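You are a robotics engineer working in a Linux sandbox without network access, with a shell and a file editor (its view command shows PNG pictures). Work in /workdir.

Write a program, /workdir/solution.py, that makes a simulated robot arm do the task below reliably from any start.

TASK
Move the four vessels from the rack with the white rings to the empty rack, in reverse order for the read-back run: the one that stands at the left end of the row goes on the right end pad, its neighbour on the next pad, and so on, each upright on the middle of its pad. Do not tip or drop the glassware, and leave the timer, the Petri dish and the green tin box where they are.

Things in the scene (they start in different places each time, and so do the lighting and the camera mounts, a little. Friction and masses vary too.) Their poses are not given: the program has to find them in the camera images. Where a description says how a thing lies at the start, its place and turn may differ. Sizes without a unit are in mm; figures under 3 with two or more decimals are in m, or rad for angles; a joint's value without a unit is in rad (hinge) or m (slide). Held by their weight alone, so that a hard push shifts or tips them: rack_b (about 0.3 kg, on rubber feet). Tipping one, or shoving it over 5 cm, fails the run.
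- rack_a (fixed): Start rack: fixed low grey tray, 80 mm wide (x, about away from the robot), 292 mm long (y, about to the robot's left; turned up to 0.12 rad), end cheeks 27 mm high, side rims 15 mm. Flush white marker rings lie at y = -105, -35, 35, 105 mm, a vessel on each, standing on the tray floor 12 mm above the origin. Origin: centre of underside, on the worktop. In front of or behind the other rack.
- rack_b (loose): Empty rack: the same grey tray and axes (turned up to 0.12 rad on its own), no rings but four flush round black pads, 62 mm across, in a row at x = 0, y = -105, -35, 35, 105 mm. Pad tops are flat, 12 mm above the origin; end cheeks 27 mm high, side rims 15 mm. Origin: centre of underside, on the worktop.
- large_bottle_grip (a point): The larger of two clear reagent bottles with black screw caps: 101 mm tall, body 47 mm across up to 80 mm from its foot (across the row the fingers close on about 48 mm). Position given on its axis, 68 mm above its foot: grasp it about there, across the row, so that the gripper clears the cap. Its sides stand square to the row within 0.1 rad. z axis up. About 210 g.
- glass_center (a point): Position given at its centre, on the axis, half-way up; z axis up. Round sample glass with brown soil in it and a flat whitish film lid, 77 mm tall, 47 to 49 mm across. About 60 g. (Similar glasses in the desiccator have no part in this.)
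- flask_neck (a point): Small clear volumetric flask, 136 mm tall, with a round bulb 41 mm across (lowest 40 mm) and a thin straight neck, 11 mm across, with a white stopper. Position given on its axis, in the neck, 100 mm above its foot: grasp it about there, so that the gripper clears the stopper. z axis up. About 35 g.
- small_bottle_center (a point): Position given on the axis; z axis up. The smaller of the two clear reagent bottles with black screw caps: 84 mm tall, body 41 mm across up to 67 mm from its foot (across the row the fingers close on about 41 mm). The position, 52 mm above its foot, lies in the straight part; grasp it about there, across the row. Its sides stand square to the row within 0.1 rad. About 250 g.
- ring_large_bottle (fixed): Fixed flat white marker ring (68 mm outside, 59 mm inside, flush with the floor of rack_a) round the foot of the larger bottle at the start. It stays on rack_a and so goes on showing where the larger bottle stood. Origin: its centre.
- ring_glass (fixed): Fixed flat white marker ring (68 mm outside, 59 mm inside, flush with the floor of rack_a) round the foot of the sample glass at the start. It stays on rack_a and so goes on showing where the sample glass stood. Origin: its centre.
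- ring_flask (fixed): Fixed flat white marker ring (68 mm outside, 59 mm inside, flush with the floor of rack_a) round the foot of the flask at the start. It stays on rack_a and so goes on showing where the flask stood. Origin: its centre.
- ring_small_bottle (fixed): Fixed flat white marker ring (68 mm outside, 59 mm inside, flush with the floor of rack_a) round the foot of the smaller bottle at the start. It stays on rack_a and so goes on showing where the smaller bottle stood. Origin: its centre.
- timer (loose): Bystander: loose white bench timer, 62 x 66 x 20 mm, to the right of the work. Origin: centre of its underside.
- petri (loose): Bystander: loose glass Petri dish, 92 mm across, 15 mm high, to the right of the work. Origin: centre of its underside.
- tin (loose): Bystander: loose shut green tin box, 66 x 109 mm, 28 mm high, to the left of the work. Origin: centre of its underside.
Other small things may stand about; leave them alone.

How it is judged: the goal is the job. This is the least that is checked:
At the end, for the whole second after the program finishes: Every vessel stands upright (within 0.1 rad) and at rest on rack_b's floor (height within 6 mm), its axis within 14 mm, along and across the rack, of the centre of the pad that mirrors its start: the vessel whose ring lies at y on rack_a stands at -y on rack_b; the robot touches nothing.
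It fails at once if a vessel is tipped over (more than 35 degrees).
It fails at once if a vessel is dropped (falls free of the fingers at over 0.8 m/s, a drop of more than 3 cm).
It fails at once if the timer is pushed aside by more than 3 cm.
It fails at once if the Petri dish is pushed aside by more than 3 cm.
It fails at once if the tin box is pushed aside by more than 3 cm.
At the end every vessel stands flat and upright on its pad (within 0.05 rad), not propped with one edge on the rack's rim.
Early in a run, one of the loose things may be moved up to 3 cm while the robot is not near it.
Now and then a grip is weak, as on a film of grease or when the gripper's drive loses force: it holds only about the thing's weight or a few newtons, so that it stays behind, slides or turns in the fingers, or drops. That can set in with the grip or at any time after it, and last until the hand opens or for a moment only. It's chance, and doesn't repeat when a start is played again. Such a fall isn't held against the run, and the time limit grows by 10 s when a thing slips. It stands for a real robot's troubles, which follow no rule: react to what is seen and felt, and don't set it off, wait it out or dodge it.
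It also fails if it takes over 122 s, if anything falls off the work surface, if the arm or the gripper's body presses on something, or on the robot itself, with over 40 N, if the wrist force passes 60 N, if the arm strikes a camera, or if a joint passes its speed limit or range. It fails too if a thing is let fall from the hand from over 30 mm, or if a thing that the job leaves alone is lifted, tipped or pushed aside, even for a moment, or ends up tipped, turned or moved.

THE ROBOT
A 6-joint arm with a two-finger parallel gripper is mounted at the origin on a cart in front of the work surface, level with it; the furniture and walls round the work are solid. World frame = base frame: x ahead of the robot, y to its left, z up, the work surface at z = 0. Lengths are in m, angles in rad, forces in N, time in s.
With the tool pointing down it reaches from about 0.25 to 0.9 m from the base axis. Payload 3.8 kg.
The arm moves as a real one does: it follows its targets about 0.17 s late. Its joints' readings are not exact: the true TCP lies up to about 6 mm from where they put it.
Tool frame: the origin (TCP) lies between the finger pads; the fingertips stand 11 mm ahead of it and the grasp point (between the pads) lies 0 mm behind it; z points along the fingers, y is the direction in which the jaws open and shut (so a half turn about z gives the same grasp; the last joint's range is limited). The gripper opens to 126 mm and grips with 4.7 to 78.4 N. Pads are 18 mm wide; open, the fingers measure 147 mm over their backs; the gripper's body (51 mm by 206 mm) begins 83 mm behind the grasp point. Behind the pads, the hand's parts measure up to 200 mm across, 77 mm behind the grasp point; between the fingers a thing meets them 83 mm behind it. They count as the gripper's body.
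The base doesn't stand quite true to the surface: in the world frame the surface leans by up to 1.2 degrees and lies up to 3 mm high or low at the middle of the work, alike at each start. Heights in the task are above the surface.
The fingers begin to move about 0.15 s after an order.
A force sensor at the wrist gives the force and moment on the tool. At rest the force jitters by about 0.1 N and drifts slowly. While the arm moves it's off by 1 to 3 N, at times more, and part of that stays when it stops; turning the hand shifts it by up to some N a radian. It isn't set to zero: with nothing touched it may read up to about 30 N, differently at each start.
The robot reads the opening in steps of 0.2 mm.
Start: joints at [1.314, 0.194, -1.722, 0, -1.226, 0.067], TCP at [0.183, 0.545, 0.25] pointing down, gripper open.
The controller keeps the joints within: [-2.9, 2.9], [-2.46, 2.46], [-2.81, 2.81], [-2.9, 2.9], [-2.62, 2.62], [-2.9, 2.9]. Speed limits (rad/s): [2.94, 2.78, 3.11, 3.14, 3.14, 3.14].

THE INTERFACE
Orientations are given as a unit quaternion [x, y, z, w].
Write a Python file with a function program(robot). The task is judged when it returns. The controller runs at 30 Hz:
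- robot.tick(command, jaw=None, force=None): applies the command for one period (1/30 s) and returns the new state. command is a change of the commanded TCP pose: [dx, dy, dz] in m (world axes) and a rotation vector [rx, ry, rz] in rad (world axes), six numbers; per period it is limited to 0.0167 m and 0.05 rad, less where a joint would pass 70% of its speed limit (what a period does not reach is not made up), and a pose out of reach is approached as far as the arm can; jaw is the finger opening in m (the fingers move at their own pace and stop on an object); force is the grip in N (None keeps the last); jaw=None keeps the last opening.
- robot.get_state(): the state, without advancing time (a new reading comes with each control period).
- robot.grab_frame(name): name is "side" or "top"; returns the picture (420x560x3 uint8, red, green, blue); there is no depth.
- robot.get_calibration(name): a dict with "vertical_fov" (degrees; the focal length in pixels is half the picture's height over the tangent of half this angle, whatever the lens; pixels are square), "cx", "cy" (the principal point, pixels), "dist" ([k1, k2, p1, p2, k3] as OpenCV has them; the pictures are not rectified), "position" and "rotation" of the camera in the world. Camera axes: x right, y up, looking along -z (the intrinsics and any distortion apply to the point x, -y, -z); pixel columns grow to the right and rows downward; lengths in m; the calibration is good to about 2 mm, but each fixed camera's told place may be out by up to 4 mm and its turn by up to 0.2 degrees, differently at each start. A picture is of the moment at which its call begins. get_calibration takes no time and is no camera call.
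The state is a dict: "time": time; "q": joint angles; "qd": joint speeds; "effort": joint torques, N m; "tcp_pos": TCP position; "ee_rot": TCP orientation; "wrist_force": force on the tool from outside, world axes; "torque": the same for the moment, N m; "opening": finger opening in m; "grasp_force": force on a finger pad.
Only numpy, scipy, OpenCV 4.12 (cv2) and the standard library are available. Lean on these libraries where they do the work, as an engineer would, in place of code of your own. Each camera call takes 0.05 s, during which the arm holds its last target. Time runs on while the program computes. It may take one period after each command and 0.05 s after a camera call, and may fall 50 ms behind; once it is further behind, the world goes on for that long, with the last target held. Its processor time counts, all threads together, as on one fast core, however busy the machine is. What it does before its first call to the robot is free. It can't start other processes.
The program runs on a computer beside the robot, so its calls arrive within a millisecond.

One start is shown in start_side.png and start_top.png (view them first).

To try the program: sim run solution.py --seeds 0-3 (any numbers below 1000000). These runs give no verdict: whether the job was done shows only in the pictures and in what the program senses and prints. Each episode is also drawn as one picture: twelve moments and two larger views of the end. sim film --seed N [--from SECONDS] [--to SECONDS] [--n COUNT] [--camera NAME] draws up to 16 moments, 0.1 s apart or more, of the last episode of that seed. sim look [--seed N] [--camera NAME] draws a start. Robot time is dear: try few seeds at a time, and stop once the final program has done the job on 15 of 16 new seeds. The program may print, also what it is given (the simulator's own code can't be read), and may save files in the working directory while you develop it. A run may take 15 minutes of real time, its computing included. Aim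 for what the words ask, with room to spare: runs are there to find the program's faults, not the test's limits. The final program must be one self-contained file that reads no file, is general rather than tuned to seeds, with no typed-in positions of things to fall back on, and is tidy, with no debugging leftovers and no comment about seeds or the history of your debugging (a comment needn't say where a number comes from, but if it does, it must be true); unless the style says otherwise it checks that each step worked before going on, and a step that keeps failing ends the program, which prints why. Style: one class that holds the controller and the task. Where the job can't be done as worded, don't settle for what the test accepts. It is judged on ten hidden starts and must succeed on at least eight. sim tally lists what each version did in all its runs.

```bash
cd /workdir; ls -la; sim --help; nproc; python3 -c "import numpy,scipy,cv2;print(numpy.__version__,scipy.__version__,cv2.__version__)"
```

View /workdir/start_side.png

View /workdir/start_top.png

```text
total 832
drwxr-xr-x  3 agent agent   4096 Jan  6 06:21 .
drwxr-xr-x 23 root  root    4096 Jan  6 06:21 ..
drwxr-xr-x  2 agent agent   4096 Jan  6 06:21 pics
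-rw-r--r--  1 agent agent 459595 Jan  1  1970 start_side.png
-rw-r--r--  1 agent agent 374698 Jan  1  1970 start_top.png
usage: sim [-h] {run,look,film,tally} ...

positional arguments:
  {run,look,film,tally}

options:
  -h, --help            show this help message and exit
4
2.3.5 1.16.1 4.12.0
```

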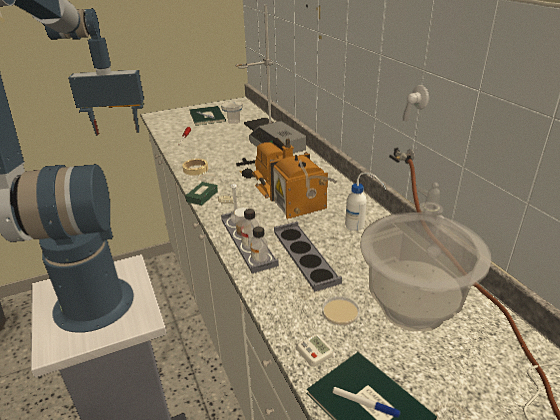

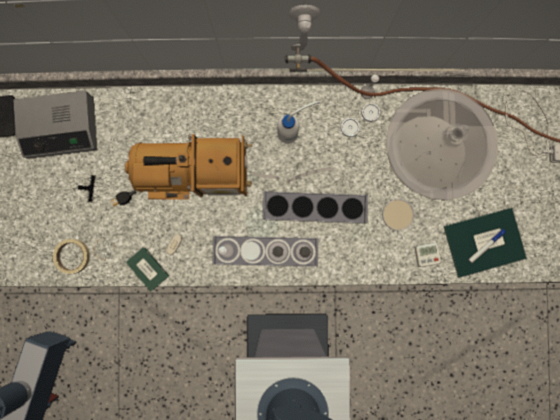

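```bash
cd /workdir; for c in run look film tally; do sim $c --help; done; ls pics; for s in 1 2 3; do sim look --seed $s; done; ls -la pics
```

```text
usage: sim run [-h] [--seeds SEEDS] [--film] program

positional arguments:
  program

options:
  -h, --help     show this help message and exit
  --seeds SEEDS
  --film
usage: sim look [-h] [--seed SEED] [--camera CAMERA]

options:
  -h, --help       show this help message and exit
  --seed SEED
  --camera CAMERA
usage: sim film [-h] [--seed SEED] [--from START] [--to STOP] [--n N]
                [--camera CAMERA]

options:
  -h, --help       show this help message and exit
  --seed SEED
  --from START
  --to STOP
  --n N
  --camera CAMERA
usage: sim tally [-h] [program]

positional arguments:
  program

options:
  -h, --help  show this help message and exit
picture: /workdir/pics/look_1.png
picture: /workdir/pics/look_2.png
picture: /workdir/pics/look_3.png
total 1396
drwxr-xr-x 2 agent agent   4096 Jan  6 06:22 .
drwxr-xr-x 3 agent agent   4096 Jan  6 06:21 ..
-rw-r--r-- 1 agent agent 472241 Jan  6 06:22 look_1.png
-rw-r--r-- 1 agent agent 472742 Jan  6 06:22 look_2.png
-rw-r--r-- 1 agent agent 468990 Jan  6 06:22 look_3.png
```

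View /workdir/pics/look_1.png

View /workdir/pics/look_2.png

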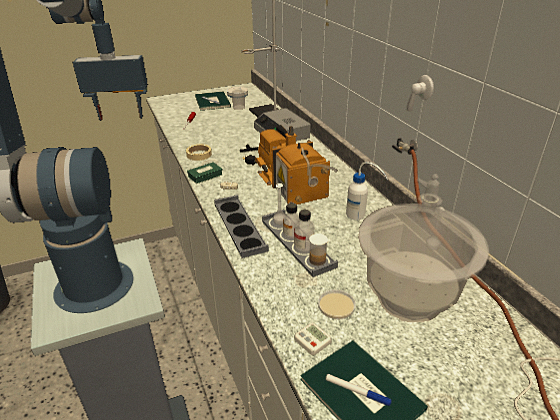

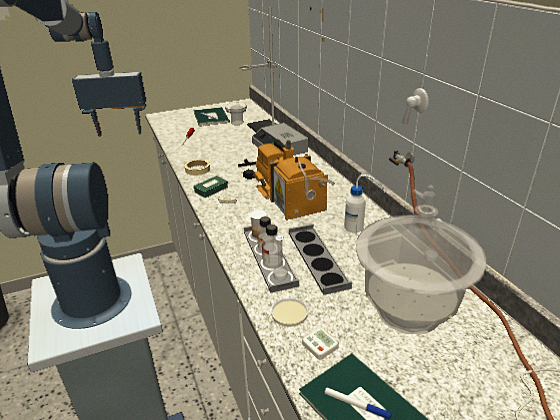

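```bash
cd /workdir; mkdir -p data; cat > cap.py <<'E'
import numpy as np, pickle, os, time
def program(robot):
    d={'cal':{n:robot.get_calibration(n) for n in('side','top')},'st':robot.get_state()}
    d['img']={n:[robot.grab_frame(n) for _ in range(3)] for n in('side','top')}
    k=len(os.listdir('data'))
    name='data/c_%d.pkl'%int(abs(d['cal']['top']['position'][0])*1e7)
    pickle.dump(d,open(name,'wb'))
    print(name); print(d['cal']); print(d['st'])
E
time sim run cap.py --seeds 0-3; ls data pics
```

```text
seed 0: ran (1.6 s)
  peaks (forces smoothed over 0.04 s; joint_speed as a share of its limit): {'wrist_N': 0.02, 'joint_speed': 0.0}
  printed:
    data/c_4665952.pkl
    {'side': {'vertical_fov': 49.371118288025365, 'cx': 280.4791214492009, 'cy': 212.09319098140617, 'dist': array([-0.01846773,  0.        ,  0.        ,  0.        ,  0.        ]), 'position': array([ 0.10615168, -1.01302373,  0.78645636]), 'rotation': array([ 0.47789452, -0.08572384, -0.18971398,  0.85339139])}, 'top': {'vertical_fov': 45.94714619591056, 'cx': 278.90278381687267, 'cy': 214.1607184215742, 'dist': array([-0.07020075,  0.        ,  0.        ,  0.        ,  0.        ]), 'position': array([0.46659525, 0.02930854, 1.40396291]), 'rotation': array([ 0.02560299, -0.0201045 , -0.70538286,  0.70807861])}}
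    {'time': 0.0, 'q': array([ 1.31419830e+00,  1.94217055e-01, -1.72379808e+00,  8.28428323e-05,
           -1.22569293e+00,  6.71701553e-02]), 'qd': array([ 0.00067206, -0.00045752, -0.0018624 , -0.00085684, -0.00170918,
           -0.00034174]), 'effort': array([-4.39316814e-01, -5.13900381e+01,  2.33243319e+01, -9.76295021e-01,
           -6.48820100e-02,  2.51181580e-02]), 'tcp_pos': array([0.18273927, 0.54439371, 0.24842031]), 'ee_rot': array([ 8.11839387e-01,  5.83879859e-01, -8.40112534e-04,  6.43792240e-04]), 'wrist_force': array([  8.12303385,  15.94824556, -26.73472974]), 'torque': array([ 0.40765613, -0.49506994, -0.16993655]), 'grasp_force': 0.0, 'opening': 0.126144}
seed 1: ran (1.6 s)
  peaks (forces smoothed over 0.04 s; joint_speed as a share of its limit): {'wrist_N': 0.02, 'joint_speed': 0.0}
  printed:
    data/c_4688048.pkl
    {'side': {'vertical_fov': 49.371118288025365, 'cx': 280.4791214492009, 'cy': 212.09319098140617, 'dist': array([-0.01846773,  0.        ,  0.        ,  0.        ,  0.        ]), 'position': array([ 0.12398798, -1.00803865,  0.80922678]), 'rotation': array([ 0.46366021, -0.08341175, -0.18180397,  0.86313904])}, 'top': {'vertical_fov': 45.94714619591056, 'cx': 278.90278381687267, 'cy': 214.1607184215742, 'dist': array([-0.07020075,  0.        ,  0.        ,  0.        ,  0.        ]), 'position': array([0.46880487, 0.01789078, 1.40092975]), 'rotation': array([-0.01474815,  0.01340858,  0.71378506, -0.70008113])}}
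    {'time': 0.0, 'q': array([ 1.31421214e+00,  1.94229736e-01, -1.72381738e+00,  6.90700500e-05,
           -1.22568902e+00,  6.72067537e-02]), 'qd': array([-0.00048828,  0.00036044, -0.00161492, -0.00022833,  0.00151967,
            0.00112233]), 'effort': array([-4.25714840e-01, -5.14722892e+01,  2.33553764e+01, -9.66979995e-01,
            4.43062127e-03,  5.84392738e-02]), 'tcp_pos': array([0.18273366, 0.54438633, 0.2484044 ]), 'ee_rot': array([ 8.11844656e-01,  5.83872508e-01, -8.46786583e-04,  6.57747611e-04]), 'wrist_force': array([  2.46772393, -14.96452525,  -6.88745229]), 'torque': array([-0.15831369,  0.06302786, -0.17240511]), 'grasp_force': 0.0, 'opening': 0.126144}
seed 2: ran (1.6 s)
  peaks (forces smoothed over 0.04 s; joint_speed as a share of its limit): {'wrist_N': 0.02, 'joint_speed': 0.0}
  printed:
    data/c_4536853.pkl
    {'side': {'vertical_fov': 49.371118288025365, 'cx': 280.4791214492009, 'cy': 212.09319098140617, 'dist': array([-0.01846773,  0.        ,  0.        ,  0.        ,  0.        ]), 'position': array([ 0.12844159, -1.01427345,  0.80384059]), 'rotation': array([ 0.48094034, -0.08371408, -0.18208508,  0.85354166])}, 'top': {'vertical_fov': 45.94714619591056, 'cx': 278.90278381687267, 'cy': 214.1607184215742, 'dist': array([-0.07020075,  0.        ,  0.        ,  0.        ,  0.        ]), 'position': array([0.45368532, 0.01107224, 1.42770874]), 'rotation': array([-0.02593098,  0.01699438,  0.7171546 , -0.69622414])}}
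    {'time': 0.0, 'q': array([ 1.31423076e+00,  1.94230209e-01, -1.72380848e+00,  8.15525352e-05,
           -1.22570407e+00,  6.72178544e-02]), 'qd': array([-0.00069752, -0.00068718,  0.00088496,  0.00044691,  0.00070663,
           -0.00157554]), 'effort': array([-4.39091483e-01, -5.15275792e+01,  2.33218807e+01, -9.77545448e-01,
           -5.91905131e-02, -4.51539559e-02]), 'tcp_pos': array([0.18271949, 0.54439   , 0.24840781]), 'ee_rot': array([ 8.11843693e-01,  5.83873840e-01, -8.53071796e-04,  6.55346241e-04]), 'wrist_force': array([ -0.6043363 ,  -5.89924703, -22.87931101]), 'torque': array([ 0.19101584,  0.31695815, -0.0846459 ]), 'grasp_force': 0.0, 'opening': 0.126144}
seed 3: ran (1.6 s)
  peaks (forces smoothed over 0.04 s; joint_speed as a share of its limit): {'wrist_N': 0.02, 'joint_speed': 0.0}
  printed:
    data/c_4691037.pkl
    {'side': {'vertical_fov': 49.371118288025365, 'cx': 280.4791214492009, 'cy': 212.09319098140617, 'dist': array([-0.01846773,  0.        ,  0.        ,  0.        ,  0.        ]), 'position': array([ 0.10600031, -1.01759025,  0.80046026]), 'rotation': array([ 0.4720808 , -0.09779747, -0.16863004,  0.8597321 ])}, 'top': {'vertical_fov': 45.94714619591056, 'cx': 278.90278381687267, 'cy': 214.1607184215742, 'dist': array([-0.07020075,  0.        ,  0.        ,  0.        ,  0.        ]), 'position': array([0.46910375, 0.01056632, 1.42283329]), 'rotation': array([-0.02153605,  0.01211012,  0.71148146, -0.70227037])}}
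    {'time': 0.0, 'q': array([ 1.31421734e+00,  1.94227720e-01, -1.72382230e+00,  7.99801077e-05,
           -1.22567040e+00,  6.71994631e-02]), 'qd': array([-9.73855061e-04,  9.03020195e-04,  1.56427775e-06,  7.80918748e-04,
           -6.41564366e-04, -1.18150238e-03]), 'effort': array([-4.91589567e-01, -5.16204721e+01,  2.33077498e+01, -9.07175046e-01,
           -2.95916263e-02, -8.96658728e-03]), 'tcp_pos': array([0.18272841, 0.54439172, 0.2484026 ]), 'ee_rot': array([ 8.11842096e-01,  5.83876081e-01, -8.43998717e-04,  6.48784798e-04]), 'wrist_force': array([ 7.45487508, -0.17343502,  0.41598255]), 'torque': array([-0.01075863, -0.09599743, -0.04373239]), 'grasp_force': 0.0, 'opening': 0.126144}
4 run
data:
c_4536853.pkl
c_4665952.pkl
c_4688048.pkl
c_4691037.pkl

pics:
look_1.png
look_2.png
look_3.png

real	0m15.600s
user	0m0.068s
sys	0m0.017s
```

```bash
cd /workdir; sim run cap.py --seeds 4-15 | grep -E "^seed|pkl" | paste - - > m.txt; cat m.txt
python3 - <<'E'
import os,re
m={0:4665952,1:4688048,2:4536853,3:4691037}
for l in open('m.txt'):
    m[int(re.search(r'seed (\d+)',l)[1])]=int(re.search(r'c_(\d+)',l)[1])
for s,k in m.items(): os.rename(f'data/c_{k}.pkl',f'data/s{s}.pkl')
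E
cat > lib.py <<'E'
import numpy as np, cv2, pickle
from scipy.spatial.transform import Rotation as R
class Cam:
    def __init__(s,c):
        f=210/np.tan(np.radians(c['vertical_fov'])/2)
        s.K=np.array([[f,0,c['cx']],[0,f,c['cy']],[0,0,1]]);s.d=np.array(c['dist'],float)
        s.p=np.array(c['position']);s.R=np.diag([1,-1,-1])@R.from_quat(c['rotation']).as_matrix().T
    def proj(s,P):
        P=np.asarray(P,float);q=(P-s.p)@s.R.T;x=q[...,:2]/q[...,2:];r2=(x**2).sum(-1,keepdims=True)
        return x*(1+s.d[0]*r2)*s.K[0,0]+s.K[:2,2]
def load(s):
    d=pickle.load(open(f'data/s{s}.pkl','rb'))
    return {n:Cam(d['cal'][n]) for n in d['cal']},{n:np.mean(d['img'][n],0).astype(np.float32) for n in d['cal']},d
def ortho(cam,img,z,x0=.3,x1=.7,y0=-.3,y1=.3,res=.001):
    X,Y=np.meshgrid(np.arange(x1,x0,-res),np.arange(y1,y0,-res),indexing='ij')
    uv=cam.proj(np.stack([X,Y,0*X+z],-1)).astype(np.float32)
    return cv2.remap(img,uv[...,0],uv[...,1],cv2.INTER_CUBIC)
def save(n,im): cv2.imwrite(n,np.clip(im,0,255).astype(np.uint8)[...,::-1])
E
python3 - <<'E'
from lib import *
t=[];u=[]
for s in range(16):
    c,i,d=load(s);t.append(ortho(c['top'],i['top'],.012,x0=.33,x1=.68,y0=-.25,y1=.25))
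    u.append(cv2.resize(i['side'][170:310,200:360],None,fx=3,fy=3,interpolation=cv2.INTER_CUBIC))
save('o.png',np.vstack([np.hstack(t[k:k+4]) for k in range(0,16,4)]))
save('o2.png',np.vstack([np.hstack(u[k:k+4]) for k in range(0,16,4)]))
print(np.std(np.array(d['img']['top'],float),0).mean())
E
```

View /workdir/o.png

View /workdir/o2.png

```text
seed 4: ran (1.6 s)	    data/c_4702436.pkl
seed 5: ran (1.6 s)	    data/c_4434234.pkl
seed 6: ran (1.6 s)	    data/c_4521380.pkl
seed 7: ran (1.6 s)	    data/c_4699643.pkl
seed 8: ran (1.6 s)	    data/c_4435657.pkl
seed 9: ran (1.6 s)	    data/c_4389439.pkl
seed 10: ran (1.6 s)	    data/c_4572424.pkl
seed 11: ran (1.6 s)	    data/c_4463470.pkl
seed 12: ran (1.6 s)	    data/c_4509562.pkl
seed 13: ran (1.6 s)	    data/c_4692012.pkl
seed 14: ran (1.6 s)	    data/c_4443754.pkl
seed 15: ran (1.6 s)	    data/c_4469808.pkl
0.6725800671489665
```

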